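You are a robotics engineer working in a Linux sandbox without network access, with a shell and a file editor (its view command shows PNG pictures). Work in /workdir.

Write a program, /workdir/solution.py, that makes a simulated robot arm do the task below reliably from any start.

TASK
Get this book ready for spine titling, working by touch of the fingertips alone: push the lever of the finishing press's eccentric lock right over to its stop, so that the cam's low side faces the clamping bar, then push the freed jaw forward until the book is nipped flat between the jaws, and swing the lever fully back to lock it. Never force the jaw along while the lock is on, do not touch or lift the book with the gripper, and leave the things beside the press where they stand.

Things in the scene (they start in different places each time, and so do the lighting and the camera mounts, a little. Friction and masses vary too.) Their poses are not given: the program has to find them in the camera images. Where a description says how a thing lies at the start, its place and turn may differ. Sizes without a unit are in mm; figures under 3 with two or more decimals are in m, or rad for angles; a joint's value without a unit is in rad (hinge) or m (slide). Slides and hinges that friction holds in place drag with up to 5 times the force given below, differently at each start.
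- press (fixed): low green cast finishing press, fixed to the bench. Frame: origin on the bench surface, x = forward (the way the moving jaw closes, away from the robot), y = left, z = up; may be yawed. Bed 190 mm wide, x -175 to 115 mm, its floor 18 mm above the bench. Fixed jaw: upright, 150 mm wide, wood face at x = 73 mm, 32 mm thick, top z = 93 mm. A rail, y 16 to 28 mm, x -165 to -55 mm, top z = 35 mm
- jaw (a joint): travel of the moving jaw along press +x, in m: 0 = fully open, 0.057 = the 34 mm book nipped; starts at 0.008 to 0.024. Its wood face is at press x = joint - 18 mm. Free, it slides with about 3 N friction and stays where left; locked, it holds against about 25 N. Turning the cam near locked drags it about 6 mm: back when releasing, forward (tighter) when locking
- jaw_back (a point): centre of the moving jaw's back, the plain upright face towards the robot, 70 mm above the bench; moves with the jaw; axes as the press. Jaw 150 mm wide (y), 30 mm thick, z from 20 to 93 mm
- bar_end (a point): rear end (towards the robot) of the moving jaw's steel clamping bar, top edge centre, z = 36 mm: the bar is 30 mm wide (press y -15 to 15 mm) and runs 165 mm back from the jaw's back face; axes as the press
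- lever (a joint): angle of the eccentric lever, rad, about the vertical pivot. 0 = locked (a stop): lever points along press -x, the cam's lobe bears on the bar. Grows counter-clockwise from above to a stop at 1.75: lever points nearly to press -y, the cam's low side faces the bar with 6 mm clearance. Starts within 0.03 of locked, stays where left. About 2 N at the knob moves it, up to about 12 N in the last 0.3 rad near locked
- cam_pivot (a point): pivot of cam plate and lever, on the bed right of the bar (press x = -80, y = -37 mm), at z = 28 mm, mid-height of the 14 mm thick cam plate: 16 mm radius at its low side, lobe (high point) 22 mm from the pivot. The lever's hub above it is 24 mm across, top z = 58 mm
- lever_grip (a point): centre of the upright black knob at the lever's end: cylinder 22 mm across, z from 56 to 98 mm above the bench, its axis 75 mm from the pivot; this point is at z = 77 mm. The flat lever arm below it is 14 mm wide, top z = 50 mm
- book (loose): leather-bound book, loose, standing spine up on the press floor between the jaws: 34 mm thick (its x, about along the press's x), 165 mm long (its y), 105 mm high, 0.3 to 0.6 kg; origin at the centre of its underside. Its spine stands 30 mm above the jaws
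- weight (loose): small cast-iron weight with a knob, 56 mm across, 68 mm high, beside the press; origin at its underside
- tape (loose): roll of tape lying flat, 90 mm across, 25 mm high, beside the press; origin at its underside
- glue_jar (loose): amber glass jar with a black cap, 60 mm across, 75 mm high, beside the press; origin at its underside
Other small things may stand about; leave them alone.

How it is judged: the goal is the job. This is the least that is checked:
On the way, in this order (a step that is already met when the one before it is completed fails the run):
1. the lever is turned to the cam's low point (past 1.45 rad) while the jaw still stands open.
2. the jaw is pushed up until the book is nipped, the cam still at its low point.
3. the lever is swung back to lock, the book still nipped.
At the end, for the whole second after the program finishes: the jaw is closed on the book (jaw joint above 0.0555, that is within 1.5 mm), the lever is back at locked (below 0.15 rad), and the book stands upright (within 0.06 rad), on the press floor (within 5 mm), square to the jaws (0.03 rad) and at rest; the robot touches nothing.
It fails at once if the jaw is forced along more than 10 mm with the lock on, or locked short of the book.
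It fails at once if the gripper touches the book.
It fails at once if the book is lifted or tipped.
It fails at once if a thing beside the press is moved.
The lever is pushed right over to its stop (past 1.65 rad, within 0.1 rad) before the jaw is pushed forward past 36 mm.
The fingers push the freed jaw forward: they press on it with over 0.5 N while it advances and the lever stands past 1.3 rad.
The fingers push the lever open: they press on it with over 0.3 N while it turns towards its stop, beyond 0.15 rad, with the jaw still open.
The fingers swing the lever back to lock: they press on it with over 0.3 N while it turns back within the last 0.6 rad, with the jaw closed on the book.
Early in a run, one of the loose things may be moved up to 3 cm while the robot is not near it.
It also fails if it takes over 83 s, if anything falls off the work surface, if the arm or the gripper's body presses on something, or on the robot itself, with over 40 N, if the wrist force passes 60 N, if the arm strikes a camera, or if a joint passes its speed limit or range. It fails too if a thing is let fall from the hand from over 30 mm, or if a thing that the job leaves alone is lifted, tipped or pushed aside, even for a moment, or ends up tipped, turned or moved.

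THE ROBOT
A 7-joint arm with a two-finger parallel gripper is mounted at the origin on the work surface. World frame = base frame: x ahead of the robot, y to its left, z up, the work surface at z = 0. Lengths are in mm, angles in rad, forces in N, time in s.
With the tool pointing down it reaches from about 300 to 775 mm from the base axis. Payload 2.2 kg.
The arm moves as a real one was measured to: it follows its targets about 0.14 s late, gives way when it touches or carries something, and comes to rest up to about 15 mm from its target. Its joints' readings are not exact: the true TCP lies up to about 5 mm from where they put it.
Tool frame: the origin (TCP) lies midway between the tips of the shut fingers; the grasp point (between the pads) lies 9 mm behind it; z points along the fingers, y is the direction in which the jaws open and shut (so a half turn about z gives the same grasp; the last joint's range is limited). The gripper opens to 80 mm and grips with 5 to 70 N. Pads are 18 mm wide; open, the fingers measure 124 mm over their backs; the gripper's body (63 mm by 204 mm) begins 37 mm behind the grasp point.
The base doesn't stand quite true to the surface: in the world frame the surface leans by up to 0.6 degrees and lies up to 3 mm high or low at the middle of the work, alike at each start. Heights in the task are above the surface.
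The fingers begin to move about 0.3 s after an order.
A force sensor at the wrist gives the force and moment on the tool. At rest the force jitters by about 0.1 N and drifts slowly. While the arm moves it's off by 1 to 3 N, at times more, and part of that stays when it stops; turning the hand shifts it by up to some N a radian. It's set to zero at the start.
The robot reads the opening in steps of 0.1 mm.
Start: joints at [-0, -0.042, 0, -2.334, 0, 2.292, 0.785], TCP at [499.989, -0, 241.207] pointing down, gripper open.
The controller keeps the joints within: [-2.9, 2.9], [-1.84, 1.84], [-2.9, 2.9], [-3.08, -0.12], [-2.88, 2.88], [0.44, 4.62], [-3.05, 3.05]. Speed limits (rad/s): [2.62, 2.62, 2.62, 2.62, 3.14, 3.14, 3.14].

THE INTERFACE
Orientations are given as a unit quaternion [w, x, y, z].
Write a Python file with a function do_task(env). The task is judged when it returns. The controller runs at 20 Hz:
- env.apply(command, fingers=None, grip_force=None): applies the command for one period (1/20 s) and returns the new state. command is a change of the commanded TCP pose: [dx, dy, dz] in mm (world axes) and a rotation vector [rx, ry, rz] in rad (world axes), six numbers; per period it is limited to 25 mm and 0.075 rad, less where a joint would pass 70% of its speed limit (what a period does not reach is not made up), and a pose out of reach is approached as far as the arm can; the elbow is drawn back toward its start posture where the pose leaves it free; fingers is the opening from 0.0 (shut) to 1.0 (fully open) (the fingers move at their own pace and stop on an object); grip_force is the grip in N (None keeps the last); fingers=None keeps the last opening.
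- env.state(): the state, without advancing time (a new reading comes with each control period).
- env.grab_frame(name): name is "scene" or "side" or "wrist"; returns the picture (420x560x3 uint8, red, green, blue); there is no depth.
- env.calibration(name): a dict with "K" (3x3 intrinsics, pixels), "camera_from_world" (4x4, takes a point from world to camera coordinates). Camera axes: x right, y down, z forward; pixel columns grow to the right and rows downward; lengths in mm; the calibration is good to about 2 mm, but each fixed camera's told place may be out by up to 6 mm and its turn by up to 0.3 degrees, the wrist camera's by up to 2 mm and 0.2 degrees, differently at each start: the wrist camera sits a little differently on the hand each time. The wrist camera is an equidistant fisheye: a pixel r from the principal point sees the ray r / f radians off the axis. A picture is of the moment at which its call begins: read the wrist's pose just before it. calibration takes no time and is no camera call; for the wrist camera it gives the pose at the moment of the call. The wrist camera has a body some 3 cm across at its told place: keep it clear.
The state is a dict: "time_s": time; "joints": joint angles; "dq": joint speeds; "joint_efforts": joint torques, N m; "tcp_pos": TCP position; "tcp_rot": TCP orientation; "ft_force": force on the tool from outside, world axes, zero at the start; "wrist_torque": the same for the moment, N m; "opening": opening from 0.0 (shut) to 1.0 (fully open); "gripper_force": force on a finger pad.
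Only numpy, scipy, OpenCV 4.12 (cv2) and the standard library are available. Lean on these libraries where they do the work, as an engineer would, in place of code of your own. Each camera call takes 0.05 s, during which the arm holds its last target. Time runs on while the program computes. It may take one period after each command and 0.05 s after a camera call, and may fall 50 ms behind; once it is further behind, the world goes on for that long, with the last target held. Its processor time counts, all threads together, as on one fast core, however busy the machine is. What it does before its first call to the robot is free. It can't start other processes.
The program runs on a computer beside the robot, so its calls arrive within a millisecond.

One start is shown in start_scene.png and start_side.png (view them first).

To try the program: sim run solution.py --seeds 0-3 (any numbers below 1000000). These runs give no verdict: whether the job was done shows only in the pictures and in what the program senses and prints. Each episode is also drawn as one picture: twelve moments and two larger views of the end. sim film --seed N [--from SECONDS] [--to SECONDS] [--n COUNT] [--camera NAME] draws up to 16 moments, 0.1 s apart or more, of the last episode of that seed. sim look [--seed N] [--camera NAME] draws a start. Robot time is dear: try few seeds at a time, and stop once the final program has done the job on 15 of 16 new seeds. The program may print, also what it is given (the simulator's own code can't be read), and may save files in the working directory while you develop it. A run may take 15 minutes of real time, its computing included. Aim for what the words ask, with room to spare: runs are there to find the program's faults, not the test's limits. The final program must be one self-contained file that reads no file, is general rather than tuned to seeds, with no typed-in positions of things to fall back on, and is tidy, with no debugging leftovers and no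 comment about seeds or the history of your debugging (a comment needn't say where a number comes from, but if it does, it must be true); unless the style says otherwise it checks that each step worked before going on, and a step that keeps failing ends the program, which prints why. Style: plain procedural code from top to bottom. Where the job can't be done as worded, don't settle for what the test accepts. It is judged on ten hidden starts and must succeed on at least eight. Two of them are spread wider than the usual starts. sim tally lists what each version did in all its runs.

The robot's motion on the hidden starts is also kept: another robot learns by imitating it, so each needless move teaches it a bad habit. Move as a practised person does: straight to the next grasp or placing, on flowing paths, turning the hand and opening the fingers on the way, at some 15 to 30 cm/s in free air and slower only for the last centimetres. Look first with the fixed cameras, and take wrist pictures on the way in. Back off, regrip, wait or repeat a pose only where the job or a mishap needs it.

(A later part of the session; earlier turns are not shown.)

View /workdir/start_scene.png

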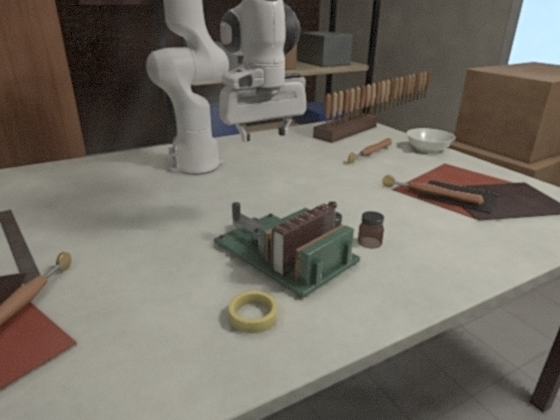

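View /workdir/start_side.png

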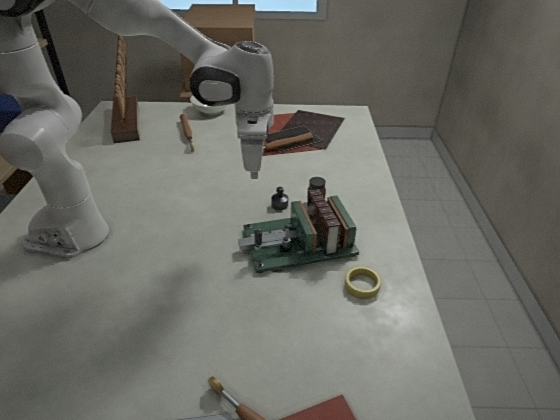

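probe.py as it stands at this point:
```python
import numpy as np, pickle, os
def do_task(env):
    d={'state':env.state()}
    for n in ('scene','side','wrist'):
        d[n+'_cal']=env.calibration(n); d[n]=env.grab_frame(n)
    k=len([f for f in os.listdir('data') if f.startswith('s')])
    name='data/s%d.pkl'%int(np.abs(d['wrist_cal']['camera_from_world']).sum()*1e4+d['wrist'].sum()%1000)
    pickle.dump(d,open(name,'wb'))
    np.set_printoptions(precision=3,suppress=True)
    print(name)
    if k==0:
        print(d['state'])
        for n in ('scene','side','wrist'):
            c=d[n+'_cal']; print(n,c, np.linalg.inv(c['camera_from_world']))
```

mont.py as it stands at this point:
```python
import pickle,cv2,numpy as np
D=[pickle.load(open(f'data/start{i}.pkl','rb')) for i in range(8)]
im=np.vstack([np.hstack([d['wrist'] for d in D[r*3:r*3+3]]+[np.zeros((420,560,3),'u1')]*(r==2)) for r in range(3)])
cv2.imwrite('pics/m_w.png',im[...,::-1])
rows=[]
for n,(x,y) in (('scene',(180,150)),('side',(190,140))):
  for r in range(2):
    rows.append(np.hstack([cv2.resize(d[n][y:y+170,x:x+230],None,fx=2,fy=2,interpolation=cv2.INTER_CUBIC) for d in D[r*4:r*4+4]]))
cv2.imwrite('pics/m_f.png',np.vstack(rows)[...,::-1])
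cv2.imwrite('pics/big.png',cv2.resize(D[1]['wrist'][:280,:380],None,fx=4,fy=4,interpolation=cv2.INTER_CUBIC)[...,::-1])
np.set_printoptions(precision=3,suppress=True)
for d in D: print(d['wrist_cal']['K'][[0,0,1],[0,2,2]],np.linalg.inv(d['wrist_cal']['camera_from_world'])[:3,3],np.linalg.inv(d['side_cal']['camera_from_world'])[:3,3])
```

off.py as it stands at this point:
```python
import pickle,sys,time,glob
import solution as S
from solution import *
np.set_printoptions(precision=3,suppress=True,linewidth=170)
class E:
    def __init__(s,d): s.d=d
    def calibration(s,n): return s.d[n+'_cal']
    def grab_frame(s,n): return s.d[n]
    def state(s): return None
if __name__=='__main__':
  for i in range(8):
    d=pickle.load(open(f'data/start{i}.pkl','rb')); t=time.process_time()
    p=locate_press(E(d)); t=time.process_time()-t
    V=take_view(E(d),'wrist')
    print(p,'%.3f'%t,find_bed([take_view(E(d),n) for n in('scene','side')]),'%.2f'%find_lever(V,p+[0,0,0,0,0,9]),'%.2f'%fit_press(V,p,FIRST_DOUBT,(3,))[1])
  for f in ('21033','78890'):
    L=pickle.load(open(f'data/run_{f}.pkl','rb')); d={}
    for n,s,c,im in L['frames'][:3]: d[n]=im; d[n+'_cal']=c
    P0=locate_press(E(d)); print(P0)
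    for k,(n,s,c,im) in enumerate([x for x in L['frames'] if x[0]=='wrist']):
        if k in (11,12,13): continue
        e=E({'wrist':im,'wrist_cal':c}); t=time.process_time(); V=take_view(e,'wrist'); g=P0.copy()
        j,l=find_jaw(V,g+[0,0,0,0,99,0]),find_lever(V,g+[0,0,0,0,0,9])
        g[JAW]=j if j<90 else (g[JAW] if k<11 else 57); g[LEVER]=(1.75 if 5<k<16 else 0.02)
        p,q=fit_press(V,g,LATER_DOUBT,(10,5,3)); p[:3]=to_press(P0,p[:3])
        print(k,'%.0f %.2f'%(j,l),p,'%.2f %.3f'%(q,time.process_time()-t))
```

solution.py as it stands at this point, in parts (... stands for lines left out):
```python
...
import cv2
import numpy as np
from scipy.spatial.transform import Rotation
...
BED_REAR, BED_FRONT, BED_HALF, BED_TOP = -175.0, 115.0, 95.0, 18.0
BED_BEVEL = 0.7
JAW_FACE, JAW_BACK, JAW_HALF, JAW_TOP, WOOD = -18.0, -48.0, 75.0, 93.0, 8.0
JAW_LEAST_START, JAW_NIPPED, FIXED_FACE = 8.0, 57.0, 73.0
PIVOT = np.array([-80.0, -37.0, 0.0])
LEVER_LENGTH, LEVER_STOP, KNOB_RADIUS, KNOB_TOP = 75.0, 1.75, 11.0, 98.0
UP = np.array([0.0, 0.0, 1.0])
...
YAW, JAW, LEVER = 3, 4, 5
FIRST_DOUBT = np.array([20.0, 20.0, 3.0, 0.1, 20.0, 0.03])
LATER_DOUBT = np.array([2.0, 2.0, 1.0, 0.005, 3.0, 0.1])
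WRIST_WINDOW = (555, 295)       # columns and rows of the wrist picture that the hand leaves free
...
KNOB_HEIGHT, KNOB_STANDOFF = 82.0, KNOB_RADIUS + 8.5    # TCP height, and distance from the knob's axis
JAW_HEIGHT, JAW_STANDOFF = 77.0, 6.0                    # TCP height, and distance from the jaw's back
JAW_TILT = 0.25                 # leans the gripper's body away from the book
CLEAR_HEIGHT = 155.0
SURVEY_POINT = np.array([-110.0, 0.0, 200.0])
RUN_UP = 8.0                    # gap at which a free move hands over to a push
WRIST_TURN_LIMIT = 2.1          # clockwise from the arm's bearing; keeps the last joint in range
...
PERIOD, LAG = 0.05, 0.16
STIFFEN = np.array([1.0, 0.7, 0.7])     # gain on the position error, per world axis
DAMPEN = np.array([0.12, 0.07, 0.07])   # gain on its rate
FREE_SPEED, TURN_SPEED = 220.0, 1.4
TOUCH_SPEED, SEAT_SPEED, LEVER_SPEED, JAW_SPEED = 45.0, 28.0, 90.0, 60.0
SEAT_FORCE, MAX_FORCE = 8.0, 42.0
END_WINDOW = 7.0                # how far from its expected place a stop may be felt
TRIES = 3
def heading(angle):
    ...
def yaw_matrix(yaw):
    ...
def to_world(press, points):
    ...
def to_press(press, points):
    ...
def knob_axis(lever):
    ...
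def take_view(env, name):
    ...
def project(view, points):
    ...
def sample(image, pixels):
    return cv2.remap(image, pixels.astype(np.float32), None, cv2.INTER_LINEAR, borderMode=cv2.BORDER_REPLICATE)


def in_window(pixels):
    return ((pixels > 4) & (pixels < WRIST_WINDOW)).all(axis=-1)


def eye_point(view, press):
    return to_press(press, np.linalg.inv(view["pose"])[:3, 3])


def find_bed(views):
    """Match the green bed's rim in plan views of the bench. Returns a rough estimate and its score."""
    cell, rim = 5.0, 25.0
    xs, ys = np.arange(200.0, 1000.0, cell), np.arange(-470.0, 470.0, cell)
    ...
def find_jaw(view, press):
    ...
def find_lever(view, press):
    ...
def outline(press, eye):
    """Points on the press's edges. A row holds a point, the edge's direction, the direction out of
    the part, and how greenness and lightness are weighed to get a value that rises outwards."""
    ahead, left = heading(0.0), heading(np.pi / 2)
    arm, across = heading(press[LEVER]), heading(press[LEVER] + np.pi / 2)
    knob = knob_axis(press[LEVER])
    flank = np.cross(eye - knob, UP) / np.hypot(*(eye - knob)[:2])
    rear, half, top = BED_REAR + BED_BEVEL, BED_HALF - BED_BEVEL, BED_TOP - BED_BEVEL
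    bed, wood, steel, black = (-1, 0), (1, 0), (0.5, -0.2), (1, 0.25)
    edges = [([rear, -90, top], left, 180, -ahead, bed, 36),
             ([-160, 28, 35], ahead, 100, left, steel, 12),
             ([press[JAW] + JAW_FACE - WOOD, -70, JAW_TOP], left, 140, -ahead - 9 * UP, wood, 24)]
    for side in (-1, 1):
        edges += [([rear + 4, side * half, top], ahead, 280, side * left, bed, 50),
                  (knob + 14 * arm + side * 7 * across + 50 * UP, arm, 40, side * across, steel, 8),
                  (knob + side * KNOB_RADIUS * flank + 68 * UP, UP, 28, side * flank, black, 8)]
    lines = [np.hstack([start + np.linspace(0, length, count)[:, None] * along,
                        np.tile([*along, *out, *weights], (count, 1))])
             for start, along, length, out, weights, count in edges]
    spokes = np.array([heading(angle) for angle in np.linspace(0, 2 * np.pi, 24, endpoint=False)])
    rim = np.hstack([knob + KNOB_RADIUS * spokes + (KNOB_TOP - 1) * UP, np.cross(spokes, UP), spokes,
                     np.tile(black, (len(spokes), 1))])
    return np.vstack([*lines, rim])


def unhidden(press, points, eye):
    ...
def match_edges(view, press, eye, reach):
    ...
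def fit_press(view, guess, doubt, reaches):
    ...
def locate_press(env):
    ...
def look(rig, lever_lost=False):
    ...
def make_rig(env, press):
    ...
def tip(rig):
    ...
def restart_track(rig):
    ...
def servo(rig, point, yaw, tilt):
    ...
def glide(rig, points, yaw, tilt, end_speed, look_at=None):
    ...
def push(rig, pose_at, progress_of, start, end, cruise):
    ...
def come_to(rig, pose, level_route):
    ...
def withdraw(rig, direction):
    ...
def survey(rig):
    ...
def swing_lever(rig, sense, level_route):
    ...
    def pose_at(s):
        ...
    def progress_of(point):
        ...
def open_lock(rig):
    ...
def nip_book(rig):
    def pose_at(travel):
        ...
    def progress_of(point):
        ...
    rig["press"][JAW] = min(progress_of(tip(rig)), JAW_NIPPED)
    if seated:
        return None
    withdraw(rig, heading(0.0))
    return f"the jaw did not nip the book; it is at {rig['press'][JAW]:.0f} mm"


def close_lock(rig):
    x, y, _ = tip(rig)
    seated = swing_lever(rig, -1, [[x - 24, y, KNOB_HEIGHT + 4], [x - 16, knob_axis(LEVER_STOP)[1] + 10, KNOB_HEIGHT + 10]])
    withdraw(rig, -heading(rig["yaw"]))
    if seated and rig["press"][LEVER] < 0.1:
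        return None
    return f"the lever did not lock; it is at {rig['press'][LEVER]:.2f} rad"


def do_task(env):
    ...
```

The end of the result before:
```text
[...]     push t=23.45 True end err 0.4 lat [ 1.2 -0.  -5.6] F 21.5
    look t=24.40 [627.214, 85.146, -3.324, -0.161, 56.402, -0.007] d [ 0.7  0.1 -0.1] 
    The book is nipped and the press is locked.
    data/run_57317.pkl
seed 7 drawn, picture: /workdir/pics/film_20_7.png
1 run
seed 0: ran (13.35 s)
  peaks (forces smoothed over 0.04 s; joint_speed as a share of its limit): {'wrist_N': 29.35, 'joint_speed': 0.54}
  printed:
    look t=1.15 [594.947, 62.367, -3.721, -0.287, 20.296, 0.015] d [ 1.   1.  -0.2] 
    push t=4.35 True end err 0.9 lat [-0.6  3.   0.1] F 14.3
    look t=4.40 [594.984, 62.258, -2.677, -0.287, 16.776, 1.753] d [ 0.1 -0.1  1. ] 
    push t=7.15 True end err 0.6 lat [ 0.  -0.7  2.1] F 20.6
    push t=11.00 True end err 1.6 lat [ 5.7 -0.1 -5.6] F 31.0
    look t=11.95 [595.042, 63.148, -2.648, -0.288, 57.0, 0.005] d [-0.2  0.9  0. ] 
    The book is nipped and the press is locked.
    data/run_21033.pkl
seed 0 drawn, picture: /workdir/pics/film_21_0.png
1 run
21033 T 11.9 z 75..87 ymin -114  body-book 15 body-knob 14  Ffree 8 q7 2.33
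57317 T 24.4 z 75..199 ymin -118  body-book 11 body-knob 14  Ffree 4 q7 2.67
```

```bash
cd /workdir; cat > stress.py <<'E'
import pickle,glob,solution as S
from off import *
rng=np.random.default_rng(0); D=[pickle.load(open(f'data/start{i}.pkl','rb')) for i in range(8)]
for f in ('75014','57551','73058'):
    d={}
    for n,s,c,im in pickle.load(open(f'data/run_{f}.pkl','rb'))['frames'][:3]: d[n]=im; d[n+'_cal']=c
    D.append(d)
fb=S.find_bed; ref=[locate_press(E(d)) for d in D]
def trial(name,mod=lambda d:d,win=(555,295),noise=0,n=4):
    S.WRIST_WINDOW=win; errs=[]; none=0
    S.find_bed=lambda v:(lambda p,s:(p+noise*rng.uniform(-1,1,6)*[1,1,0,.005,0,0],s))(*fb(v))
    for d,r in zip(D,ref):
        for _ in range(n):
            p=locate_press(E(mod(dict(d))))
            if p is None: none+=1
            else: errs.append([np.linalg.norm(to_world(p,knob_axis(p[5]))-to_world(r,knob_axis(r[5]))),np.linalg.norm(p[:2]-r[:2]),abs(p[4]-r[4])])
    print(name,'none',none,'max knob/origin/jaw err',np.max(errs,0),'n>3mm',(np.array(errs)[:,1]>3).sum(),'/',len(errs))
def light(g,tint):
    def m(d):
        for n in('scene','side','wrist'): d[n]=np.clip(d[n]*g*(1+tint*rng.uniform(-1,1,3))+rng.normal(0,2,d[n].shape),0,255).astype('u1')
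        return d
    return m
trial('guess10',noise=10); trial('guess18',noise=18); trial('win230',win=(555,230),noise=5); trial('win215',win=(555,215),noise=5)
trial('dark',light(.5,.1),n=2); trial('bright',light(1.35,.1),n=2)
E
python3 stress.py; sed -n '1,45p;235,420p' solution.py
```

```text
guess10 none 0 max knob/origin/jaw err [0.19  0.082 0.084] n>3mm 0 / 44
guess18 none 0 max knob/origin/jaw err [21.645 21.637 21.666] n>3mm 2 / 44
win230 none 0 max knob/origin/jaw err [0.805 0.383 0.39 ] n>3mm 0 / 44
win215 none 0 max knob/origin/jaw err [21.966 21.961 21.962] n>3mm 3 / 44
dark none 0 max knob/origin/jaw err [2.4   1.365 1.589] n>3mm 0 / 22
bright none 0 max knob/origin/jaw err [1.818 0.995 1.059] n>3mm 0 / 22
"""Unlock a finishing press, push its jaw up to the book and lock it again, with the shut fingertips.

The fixed cameras find the press and the wrist camera refines its pose. Each push follows the moving
part until the wrist feels it stop. Lengths are in mm, angles in rad, forces in N, times in s.
"""
import cv2
import numpy as np
from scipy.spatial.transform import Rotation

cv2.setNumThreads(1)

# The press, in its own frame.
BED_REAR, BED_FRONT, BED_HALF, BED_TOP = -175.0, 115.0, 95.0, 18.0
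BED_BEVEL = 0.7
JAW_FACE, JAW_BACK, JAW_HALF, JAW_TOP, WOOD = -18.0, -48.0, 75.0, 93.0, 8.0
JAW_LEAST_START, JAW_NIPPED, FIXED_FACE = 8.0, 57.0, 73.0
PIVOT = np.array([-80.0, -37.0, 0.0])
LEVER_LENGTH, LEVER_STOP, KNOB_RADIUS, KNOB_TOP = 75.0, 1.75, 11.0, 98.0
UP = np.array([0.0, 0.0, 1.0])

# An estimate of the press is [x, y, z, yaw, jaw travel, lever angle]; a doubt is the spread of each.
YAW, JAW, LEVER = 3, 4, 5
FIRST_DOUBT = np.array([20.0, 20.0, 3.0, 0.1, 20.0, 0.03])
LATER_DOUBT = np.array([2.0, 2.0, 1.0, 0.005, 3.0, 0.1])
WRIST_WINDOW = (555, 295)       # columns and rows of the wrist picture that the hand leaves free

# The hand.
KNOB_HEIGHT, KNOB_STANDOFF = 82.0, KNOB_RADIUS + 8.5    # TCP height, and distance from the knob's axis
JAW_HEIGHT, JAW_STANDOFF = 77.0, 6.0                    # TCP height, and distance from the jaw's back
JAW_TILT = 0.25                 # leans the gripper's body away from the book
CLEAR_HEIGHT = 155.0
SURVEY_POINT = np.array([-110.0, 0.0, 200.0])
RUN_UP = 8.0                    # gap at which a free move hands over to a push
WRIST_TURN_LIMIT = 2.1          # clockwise from the arm's bearing; keeps the last joint in range

# Motion.
PERIOD, LAG = 0.05, 0.16
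STIFFEN = np.array([1.0, 0.7, 0.7])     # gain on the position error, per world axis
DAMPEN = np.array([0.12, 0.07, 0.07])   # gain on its rate
FREE_SPEED, TURN_SPEED = 220.0, 1.4
TOUCH_SPEED, SEAT_SPEED, LEVER_SPEED, JAW_SPEED = 45.0, 28.0, 90.0, 60.0
SEAT_FORCE, MAX_FORCE = 8.0, 42.0
END_WINDOW = 7.0                # how far from its expected place a stop may be felt
TRIES = 3

    for _ in range(TRIES):
        fixed = [take_view(env, name) for name in ("scene", "side")]
        wrist = take_view(env, "wrist")
        press, score = find_bed(fixed)
        press[:JAW] = fit_press(wrist, press, FIRST_DOUBT, (28, 16, 8))[0][:JAW]
        press[JAW] = find_jaw(wrist, press)
        press, agreement = fit_press(wrist, press, FIRST_DOUBT, (6, 3))
        if score > 0.1 and agreement > 0.5:
            return press
    return None


def look(rig, lever_lost=False):
    """Bring the estimate up to date from a wrist picture, provided the picture fits the model."""
    view = take_view(rig["env"], "wrist")
    press = rig["press"].copy()
    press[JAW] = find_jaw(view, press)
    if lever_lost:
        press[LEVER] = find_lever(view, press)
    press, agreement = fit_press(view, press, LATER_DOUBT, (10, 5, 3))
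    if agreement > 0.5:
        rig["press"] = press
    rig["state"] = rig["env"].state()


# ---------------------------------------------------------------- motion

def make_rig(env, press):
    """What the steps share: the latest state, the estimate of the press and the commanded pose."""
    state = env.state()
    rotation = Rotation.from_quat(state["tcp_rot"], scalar_first=True)
    rig = {"env": env, "press": press, "state": state, "position": np.array(state["tcp_pos"]), "rotation": rotation,
           "yaw": rotation.as_euler("ZYX")[0] - press[YAW], "tilt": 0.0}
    restart_track(rig)
    return rig


def tip(rig):
    return to_press(rig["press"], rig["state"]["tcp_pos"])


def restart_track(rig):
    """Let the wanted track start from where the fingertips are."""
    now, position = rig["state"]["time_s"], np.array(rig["state"]["tcp_pos"])
    rig["track"] = [[now - PERIOD, *position]]
    rig["error"] = (now - PERIOD, np.zeros(3))


def servo(rig, point, yaw, tilt):
    """One period towards a pose in the press's frame. The arm is soft, so its distance from where
    the track was LAG ago is added to the target."""
    now, wanted = rig["state"]["time_s"], to_world(rig["press"], point)
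    rig["track"] = rig["track"][-9:] + [[now, *wanted]]
    times, *track = np.transpose(rig["track"])
    error = np.array([np.interp(now - LAG, times, axis) for axis in track]) - rig["state"]["tcp_pos"]
    then, last_error = rig["error"]
    move = wanted + STIFFEN * error + DAMPEN * (error - last_error) / (now - then) - rig["position"]
    move *= 24.0 / max(24.0, np.linalg.norm(move))

    world_yaw = max(yaw + rig["press"][YAW], np.arctan2(wanted[1], wanted[0]) - WRIST_TURN_LIMIT)
    turn = (Rotation.from_euler("ZYX", [world_yaw, -tilt, np.pi]) * rig["rotation"].inv()).as_rotvec()
    turn *= 0.074 / max(0.074, np.linalg.norm(turn))

    rig.update(position=rig["position"] + move, rotation=Rotation.from_rotvec(turn) * rig["rotation"],
               yaw=yaw, tilt=tilt, error=(now, error))
    rig["state"] = rig["env"].apply(np.r_[move, turn], fingers=0.0, grip_force=30.0)


def glide(rig, points, yaw, tilt, end_speed, look_at=None):
    """A free move along the Bezier curve of the given control points, turning the hand on the way.
    A wrist picture is taken when the share look_at of its time has passed."""
    curve = np.array([tip(rig), *points])[:, None]
    blend = np.linspace(0, 1, 100)[:, None]
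    while len(curve) > 1:
        curve = curve[:-1] * (1 - blend) + curve[1:] * blend
    curve = curve[0]
    distance = np.r_[0, np.cumsum(np.linalg.norm(np.diff(curve, axis=0), axis=1))]

    first_yaw, first_tilt = rig["yaw"], rig["tilt"]
    duration = max(distance[-1] / (0.6 * FREE_SPEED), abs(yaw - first_yaw) / (0.8 * TURN_SPEED), 0.9)
    cruise = (distance[-1] / duration - 0.25 * end_speed) / 0.6
    phases = np.linspace(0, 1, 100)
    travelled = np.cumsum(np.interp(phases, [0, 0.3, 0.5, 1], [0, cruise, cruise, end_speed]))
    turned = np.cumsum(np.interp(phases, [0, 0.2, 0.8, 1], [0, 1, 1, 0]))

    began, phase = rig["state"]["time_s"], 0.0
    count = np.ceil(duration / PERIOD)
    while phase < 0.999:
        if look_at is not None and phase >= look_at:
            look(rig)
            look_at = None
        phase = ((rig["state"]["time_s"] - began) / PERIOD + 1) / count
        along = np.interp(phase, phases, travelled / travelled[-1]) * distance[-1]
        share = np.interp(phase, phases, turned / turned[-1])
        servo(rig, np.array([np.interp(along, distance, axis) for axis in curve.T]),
              first_yaw + share * (yaw - first_yaw), first_tilt + share * (tilt - first_tilt))


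def push(rig, pose_at, progress_of, start, end, cruise):
    """Push a part along its path, from start (where it stands) to its stop at end, then ease off.
    pose_at(s) gives the tip's point, push direction, yaw and tilt at s mm along the path, and
    progress_of(point) the s of a tip point. Returns whether the stop was felt where expected."""
    wanted, speed, seated = start - RUN_UP, TOUCH_SPEED, False
    moved_at, drag = -np.inf, 0.0
    deadline = rig["state"]["time_s"] + 8.0
    while rig["state"]["time_s"] < deadline:
        progress = progress_of(tip(rig))
        force = rig["state"]["ft_force"] @ yaw_matrix(rig["press"][YAW])
        resistance = -force @ pose_at(progress)[1]
        if progress > moved_at + 0.5:
            moved_at, drag = progress, 0.6 * drag + 0.4 * resistance
        overloaded = np.linalg.norm(force) > MAX_FORCE
        seated = abs(progress - end) < END_WINDOW and (overloaded or resistance > drag + SEAT_FORCE)
        if seated or overloaded or progress > end + END_WINDOW:
            break
        lead = progress + speed * LAG
        speed = min(cruise, TOUCH_SPEED + 4 * max(progress - start, 0), SEAT_SPEED + 4 * max(end - 2 - lead, 0))
        wanted += speed * PERIOD
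        # The thrust acts along the tangent at the fingertips, however far the arm gives way.
        anchor = min(max(min(wanted, lead), start), end)
        point, direction, yaw, tilt = pose_at(anchor)
        servo(rig, point + (wanted - anchor) * direction, yaw, tilt)
    restart_track(rig)
    servo(rig, tip(rig), rig["yaw"], rig["tilt"])
    return seated


def come_to(rig, pose, level_route):
    """Glide to RUN_UP short of a pushing pose: along level_route, or from above if the hand is up."""
    point, direction, yaw, tilt = pose
    target, behind = point - RUN_UP * direction, point - (RUN_UP + 16) * direction
    if tip(rig)[2] > KNOB_TOP + 20:
        glide(rig, [behind + 90 * UP, behind, target], yaw, tilt, TOUCH_SPEED, look_at=0.55)
    else:
        glide(rig, [*level_route, behind, target], yaw, tilt, TOUCH_SPEED)


def withdraw(rig, direction):
    """Leave a part that was pushed along direction, rise clear of the press and look at it."""
    back = tip(rig) - 12 * direction
    glide(rig, [back, back + 8 * UP, np.r_[back[:2], CLEAR_HEIGHT]], rig["yaw"], rig["tilt"], 0.0)
    look(rig)


def survey(rig):
    """After a fault: go to where the wrist camera has the whole lever and the jaw in sight."""
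    glide(rig, [SURVEY_POINT], -np.pi / 4, 0.0, 0.0)
    look(rig, lever_lost=True)


# ---------------------------------------------------------------- the job

def swing_lever(rig, sense, level_route):
    """Push the knob to the open stop (sense 1) or the locked one (sense -1). The hand turns with
    the lever, so the flat side of the shut fingers stays square to the knob."""
    def pose_at(s):
        lever = sense * s / LEVER_LENGTH
        yaw = lever - np.pi / 2
        direction = sense * heading(yaw)
        return knob_axis(lever) - KNOB_STANDOFF * direction + KNOB_HEIGHT * UP, direction, yaw, 0.0

    def progress_of(point):
        x, y, _ = PIVOT - point
        return LEVER_LENGTH * (sense * np.arctan2(y, x) + np.arcsin(KNOB_STANDOFF / max(np.hypot(x, y), KNOB_STANDOFF)))

    start = sense * rig["press"][LEVER] * LEVER_LENGTH
    end = LEVER_STOP * LEVER_LENGTH if sense > 0 else 0.0
    come_to(rig, pose_at(start), level_route)
    seated = push(rig, pose_at, progress_of, start, end, LEVER_SPEED)
    rig["press"][LEVER] = np.clip(sense * progress_of(tip(rig)) / LEVER_LENGTH, 0, LEVER_STOP)
    return seated


def open_lock(rig):
    """Each step returns None when it has worked, or else withdraws the hand and returns the fault."""
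    seated = swing_lever(rig, 1, [])
    look(rig)
    if seated and rig["press"][LEVER] > LEVER_STOP - 0.1:
        return None
    withdraw(rig, heading(rig["yaw"]))
    return f"the lever did not come to its stop; it is at {rig['press'][LEVER]:.2f} rad"


def nip_book(rig):
    def pose_at(travel):
        return np.array([travel + JAW_BACK - JAW_STANDOFF, 0.0, JAW_HEIGHT]), heading(0.0), 0.0, JAW_TILT
```

```bash
cd /workdir; python3 - <<'E'
s=open('solution.py').read()
def rep(a,b):
    global s
    assert s.count(a)==1,a
    s=s.replace(a,b)
rep('''        press, score = find_bed(fixed)
        press[:JAW] = fit_press(wrist, press, FIRST_DOUBT, (28, 16, 8))[0][:JAW]
        press[JAW] = find_jaw(wrist, press)
        press, agreement = fit_press(wrist, press, FIRST_DOUBT, (6, 3))
''','''        rough, score = find_bed(fixed)
        fits = []
        for shift in (0.0, -22.0, 22.0):        # the rough estimate is least sure along the bed
            press = rough + np.r_[shift * heading(rough[YAW]), 0, 0, 0]
            press[:JAW] = fit_press(wrist, press, FIRST_DOUBT, (28, 16, 8))[0][:JAW]
            press[JAW] = find_jaw(wrist, press)
            fits.append(fit_press(wrist, press, FIRST_DOUBT, (6, 3)))
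            if fits[-1][1] > 0.88:
                break
        press, agreement = max(fits, key=lambda fit: fit[1])
''')
rep('''    cruise = (distance[-1] / duration - 0.25 * end_speed) / 0.6
    phases''','''    cruise = (distance[-1] / duration - 0.25 * end_speed) / 0.6       # from the area under the speed profile
    phases''')
rep('''    """Each step returns None when it has worked, or else withdraws the hand and returns the fault."""
''','''    """Like the two steps after it, returns None if it worked, or else the fault, with the hand withdrawn."""
''')
rep('''def nip_book(rig):
''','''def nip_book(rig):
    """Go round the knob to the middle of the jaw's back and push until the book stops the jaw."""
''')
rep('''def close_lock(rig):
''','''def close_lock(rig):
    """Pass between the jaw and the knob, swing the lever home and leave the press."""
''')
rep('''    the part, and how greenness and lightness are weighed to get a value that rises outwards."""''',
'''    the part, and how greenness and lightness are weighed to get a value that rises outwards.
    The seam on the jaw's top points steeply down, so that it counts as seen from any side."""''')
rep('''        x, y, _ = PIVOT - point
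        return LEVER_LENGTH * (sense * np.arctan2(y, x) + np.arcsin(KNOB_STANDOFF / max(np.hypot(x, y), KNOB_STANDOFF)))
''','''        x, y, _ = PIVOT - point
        trail = np.arcsin(KNOB_STANDOFF / max(np.hypot(x, y), KNOB_STANDOFF))
        return LEVER_LENGTH * (sense * np.arctan2(y, x) + trail)
''')
rep('''    seated = swing_lever(rig, -1, [[x - 24, y, KNOB_HEIGHT + 4], [x - 16, knob_axis(LEVER_STOP)[1] + 10, KNOB_HEIGHT + 10]])
''','''    route = [[x - 24, y, KNOB_HEIGHT + 4], [x - 16, knob_axis(LEVER_STOP)[1] + 10, KNOB_HEIGHT + 10]]
    seated = swing_lever(rig, -1, route)
''')
rep("def eye_point(view, press):\n","def eye_point(view, press):\n    \"\"\"The camera's place in the press's frame.\"\"\"\n")
open('solution.py','w').write(s)
E
python3 stress.py; python3 off.py | head -8 | cut -c1-70; sim run solution.py --seeds 100-107
```

```text
guess10 none 0 max knob/origin/jaw err [0.19  0.082 0.084] n>3mm 0 / 44
guess18 none 0 max knob/origin/jaw err [0.371 0.308 0.104] n>3mm 0 / 44
win230 none 0 max knob/origin/jaw err [0.805 0.383 0.39 ] n>3mm 0 / 44
win215 none 0 max knob/origin/jaw err [22.221 22.191 22.196] n>3mm 3 / 44
dark none 0 max knob/origin/jaw err [2.471 1.476 1.649] n>3mm 0 / 22
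bright none 0 max knob/origin/jaw err [1.818 0.995 1.092] n>3mm 0 / 22
[593.714  61.659  -3.486  -0.288  20.121   0.015] 0.201 (array([595. ,
[622.012  97.723  -4.333   0.272  12.688   0.003] 0.069 (array([630. ,
[637.412 -74.203  -3.642  -0.245  16.847   0.   ] 0.069 (array([645.  
[615.97  -71.969  -2.088   0.051   9.189  -0.003] 0.071 (array([625., 
[636.138   0.759  -6.577  -0.249  17.352  -0.   ] 0.070 (array([635.  
[633.289  55.767  -5.817  -0.129   8.249  -0.006] 0.071 (array([635.  
[626.415  72.832  -4.082  -0.073  23.778   0.015] 0.069 (array([635.  
[624.759  85.36   -4.744  -0.163  12.925   0.018] 0.069 (array([625.  
seed 100: ran (13.5 s)
  peaks (forces smoothed over 0.04 s; joint_speed as a share of its limit): {'wrist_N': 28.77, 'joint_speed': 0.47}
  printed:
    The book is nipped and the press is locked.
seed 101: ran (13.1 s)
  peaks (forces smoothed over 0.04 s; joint_speed as a share of its limit): {'wrist_N': 26.38, 'joint_speed': 0.48}
  printed:
    The book is nipped and the press is locked.
seed 102: ran (12.85 s)
  peaks (forces smoothed over 0.04 s; joint_speed as a share of its limit): {'wrist_N': 21.16, 'joint_speed': 0.44}
  printed:
    The book is nipped and the press is locked.
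seed 103: ran (13.6 s)
  peaks (forces smoothed over 0.04 s; joint_speed as a share of its limit): {'wrist_N': 24.3, 'joint_speed': 0.41}
  printed:
    The book is nipped and the press is locked.
seed 104: ran (13.15 s)
  peaks (forces smoothed over 0.04 s; joint_speed as a share of its limit): {'wrist_N': 28.7, 'joint_speed': 0.45}
  printed:
    The book is nipped and the press is locked.
seed 105: ran (13.4 s)
  peaks (forces smoothed over 0.04 s; joint_speed as a share of its limit): {'wrist_N': 28.14, 'joint_speed': 0.49}
  printed:
    The book is nipped and the press is locked.
seed 106: ran (12.65 s)
  peaks (forces smoothed over 0.04 s; joint_speed as a share of its limit): {'wrist_N': 19.95, 'joint_speed': 0.42}
  printed:
    The book is nipped and the press is locked.
seed 107: ran (13.4 s)
  peaks (forces smoothed over 0.04 s; joint_speed as a share of its limit): {'wrist_N': 29.73, 'joint_speed': 0.42}
  printed:
    The book is nipped and the press is locked.
seed 100 drawn, picture: /workdir/pics/film_29_100.png
seed 101 drawn, picture: /workdir/pics/film_29_101.png
seed 102 drawn, picture: /workdir/pics/film_29_102.png
seed 103 drawn, picture: /workdir/pics/film_29_103.png
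seed 104 drawn, picture: /workdir/pics/film_29_104.png
seed 105 drawn, picture: /workdir/pics/film_29_105.png
seed 106 drawn, picture: /workdir/pics/film_29_106.png
seed 107 drawn, picture: /workdir/pics/film_29_107.png
8 run
```

```bash
cd /workdir; sim run solution.py --seeds 108-115 | grep -v "drawn\|printed:"
cat > ends.py <<'E'
import cv2,glob,numpy as np
for name,seeds in (('a',range(100,108)),('b',range(108,116))):
    T=[]
    for s in seeds:
        im=cv2.imread(glob.glob(f'pics/film_*_{s}.png')[-1])
        first,last=im[20:225,0:300],im[470:675,900:1200]
        diff=np.clip(cv2.absdiff(first,last).astype(int)*3,0,255).astype('u1')[40:190,60:270]
        t=np.hstack([cv2.resize(diff,(350,250)),cv2.resize(im[800:1040,0:380],(396,250)),cv2.resize(im[830:1030,770:1050],(350,250),interpolation=cv2.INTER_CUBIC)])
        cv2.putText(t,str(s),(5,240),0,.7,(0,255,255),2); T.append(t)
    cv2.imwrite(f'pics/ends_{name}.png',np.vstack([np.hstack(T[i:i+2]) for i in range(0,8,2)]))
E
python3 ends.py
```

View /workdir/pics/ends_a.png

View /workdir/pics/ends_b.png

```text
seed 108: ran (13.3 s)
  peaks (forces smoothed over 0.04 s; joint_speed as a share of its limit): {'wrist_N': 26.87, 'joint_speed': 0.44}
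    The book is nipped and the press is locked.
seed 109: ran (13.75 s)
  peaks (forces smoothed over 0.04 s; joint_speed as a share of its limit): {'wrist_N': 28.38, 'joint_speed': 0.48}
    The book is nipped and the press is locked.
seed 110: ran (13.15 s)
  peaks (forces smoothed over 0.04 s; joint_speed as a share of its limit): {'wrist_N': 26.81, 'joint_speed': 0.45}
    The book is nipped and the press is locked.
seed 111: ran (13.55 s)
  peaks (forces smoothed over 0.04 s; joint_speed as a share of its limit): {'wrist_N': 26.28, 'joint_speed': 0.43}
    The book is nipped and the press is locked.
seed 112: ran (13.15 s)
  peaks (forces smoothed over 0.04 s; joint_speed as a share of its limit): {'wrist_N': 18.84, 'joint_speed': 0.53}
    The book is nipped and the press is locked.
seed 113: ran (13.05 s)
  peaks (forces smoothed over 0.04 s; joint_speed as a share of its limit): {'wrist_N': 25.24, 'joint_speed': 0.42}
    The book is nipped and the press is locked.
seed 114: ran (13.27 s, 0.07 s of it while the program computed)
  peaks (forces smoothed over 0.04 s; joint_speed as a share of its limit): {'wrist_N': 23.03, 'joint_speed': 0.4}
    The book is nipped and the press is locked.
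seed 115: ran (13.25 s)
  peaks (forces smoothed over 0.04 s; joint_speed as a share of its limit): {'wrist_N': 29.01, 'joint_speed': 0.43}
    The book is nipped and the press is locked.
8 run
```

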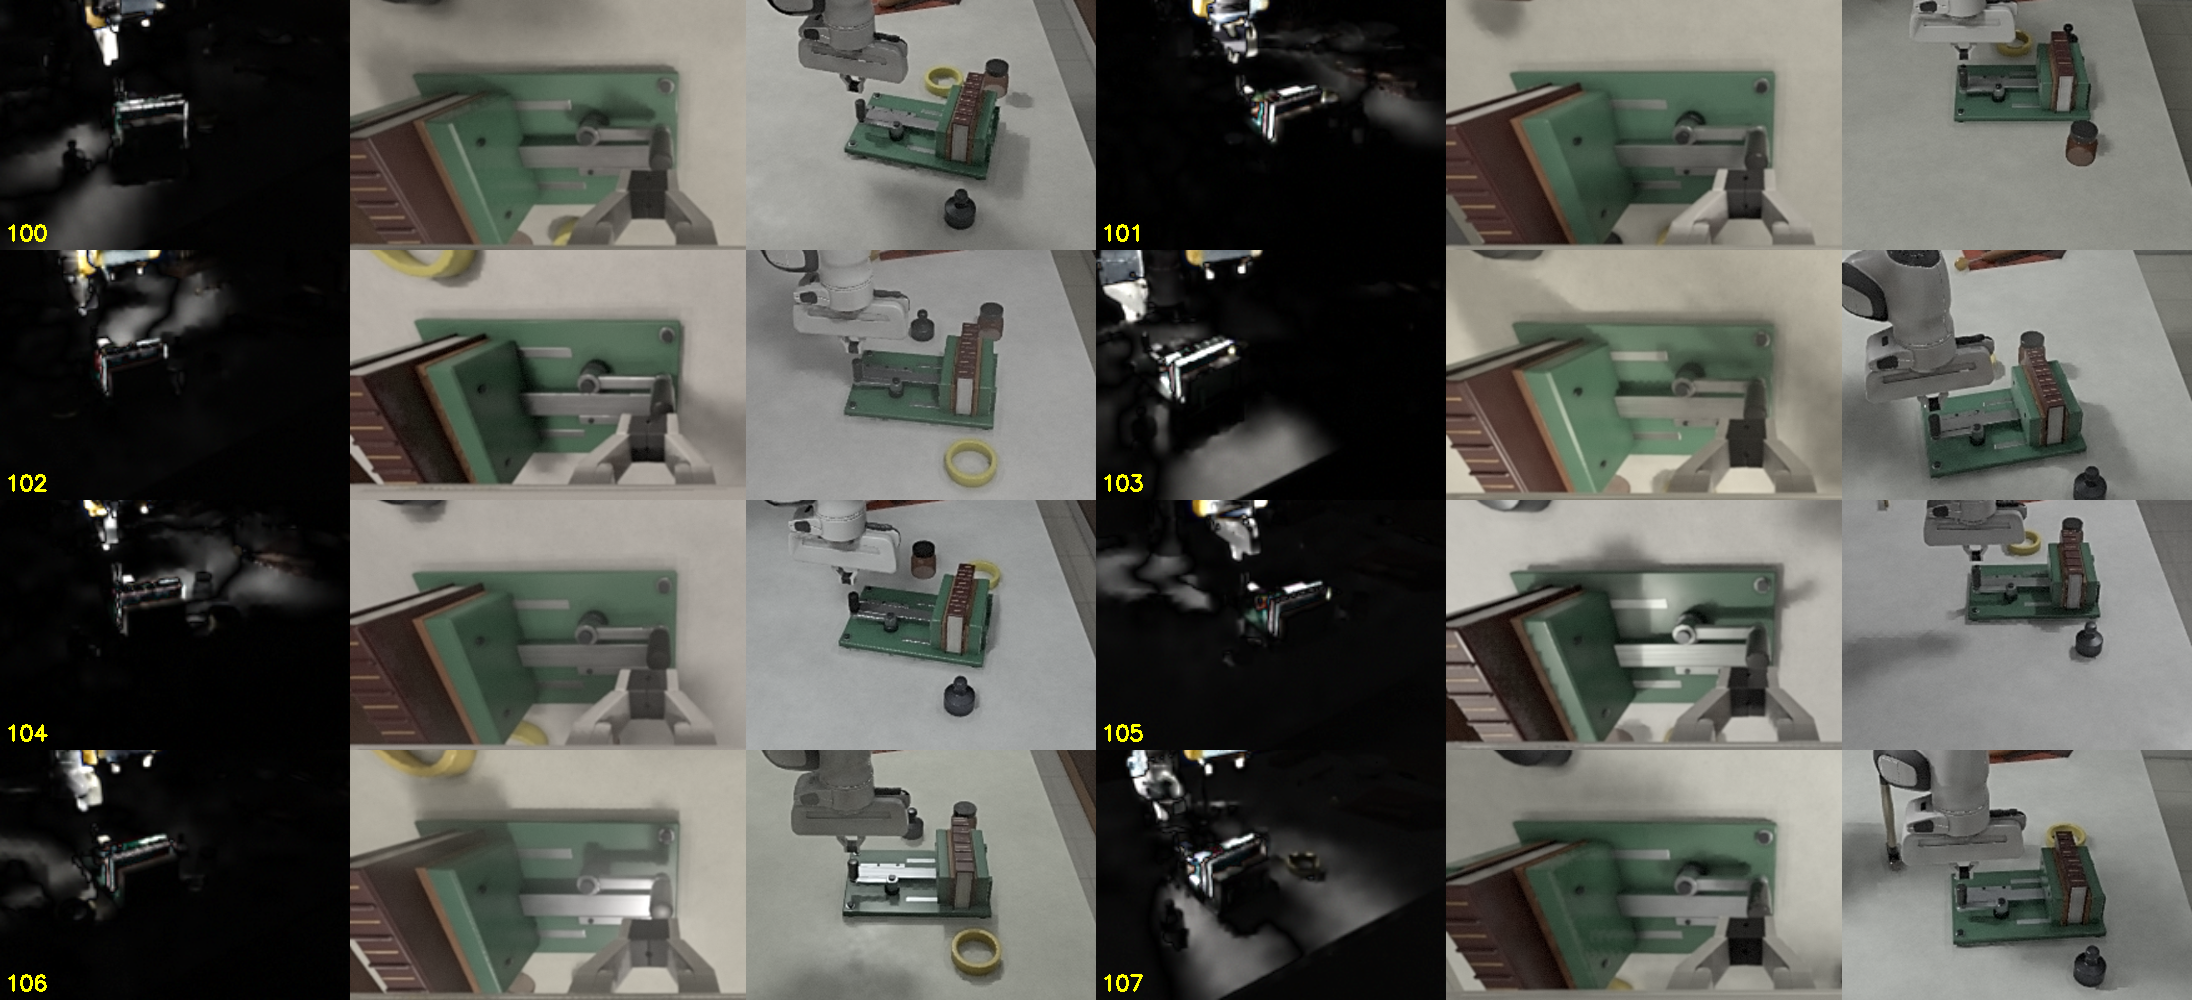

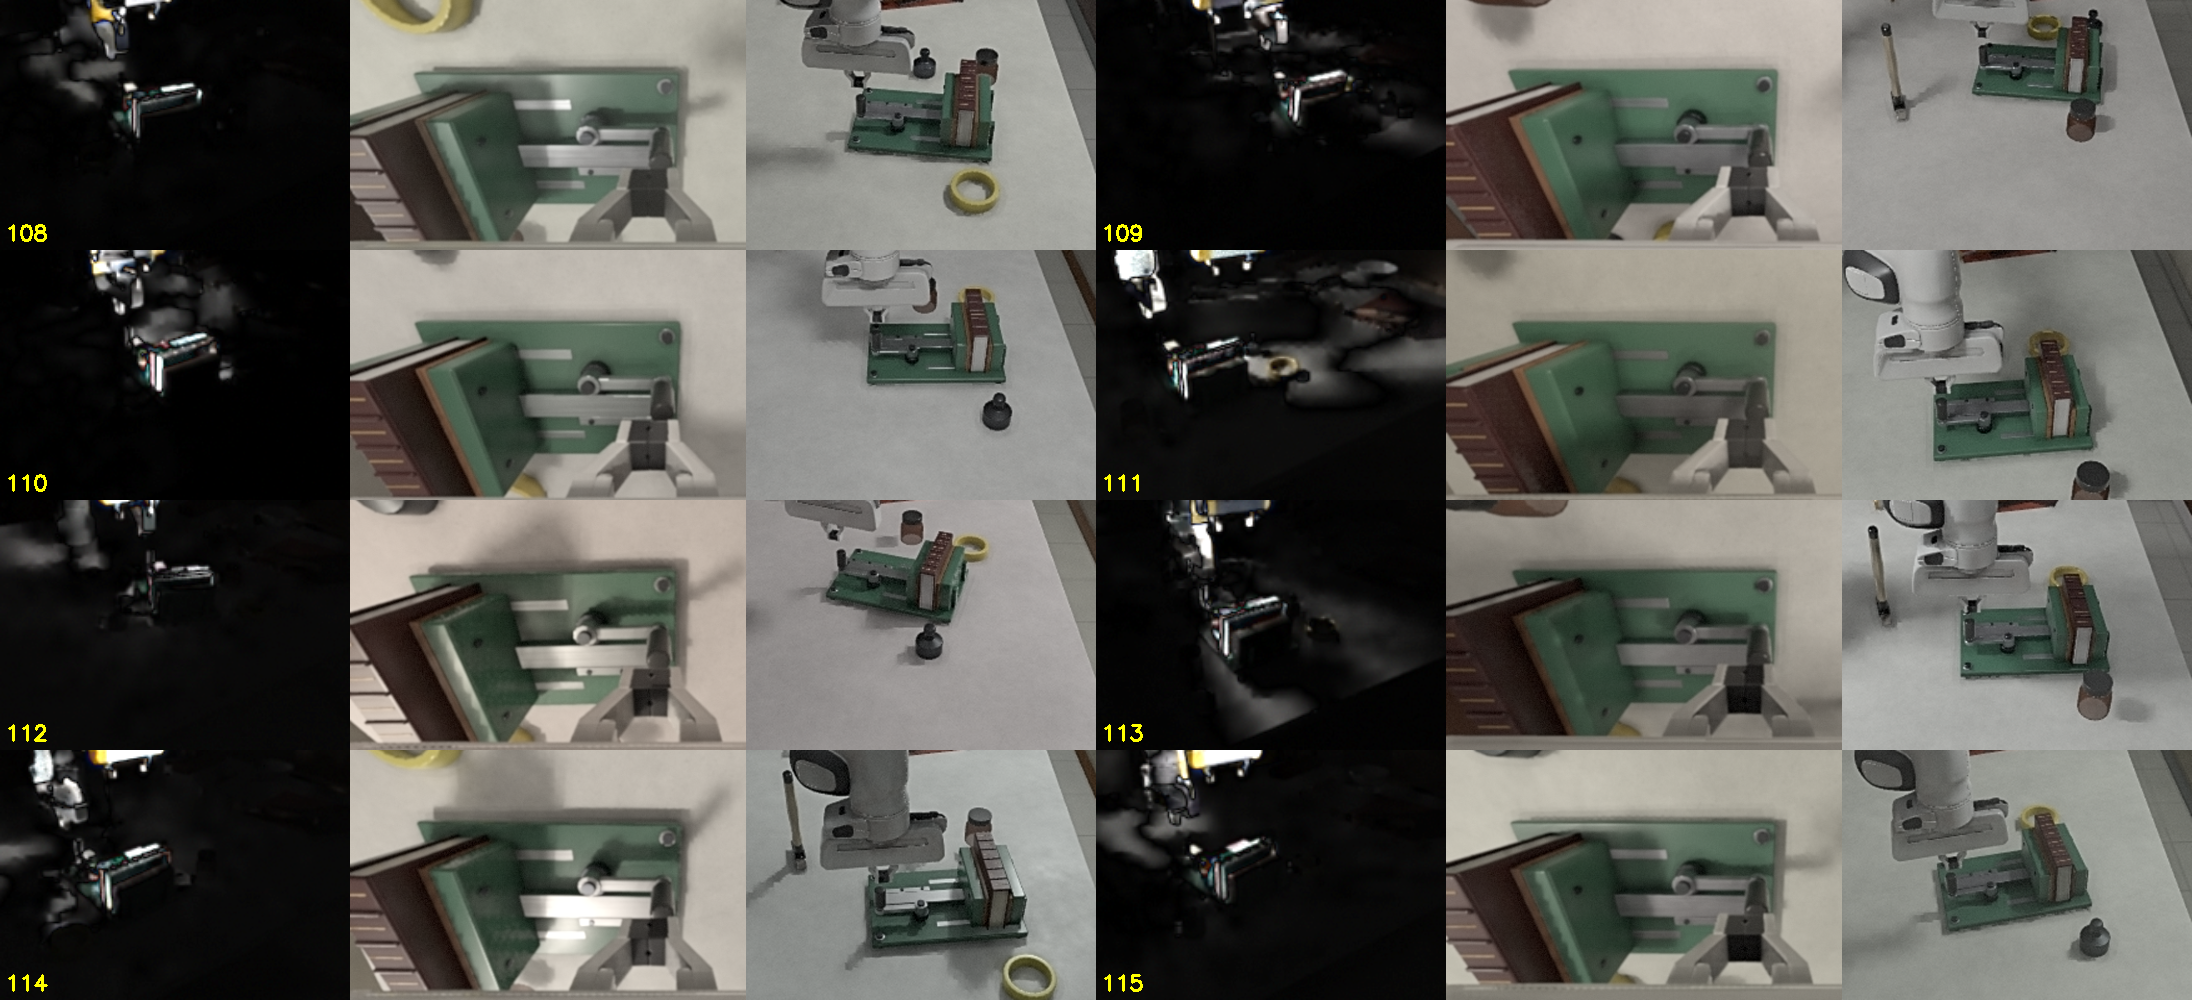

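```bash
cd /workdir; mkdir -p old; mv data/s[0-9]*.pkl old 2>/dev/null; cp pics/film_29_107.png pics/keep107.png; for s in 107 109 113 114; do sim run probe.py --seeds $s | grep pkl; done
```

View /workdir/pics/keep107.png

```text
    data/s9484311.pkl
    data/s9483785.pkl
    data/s9484568.pkl
    data/s9484079.pkl
```

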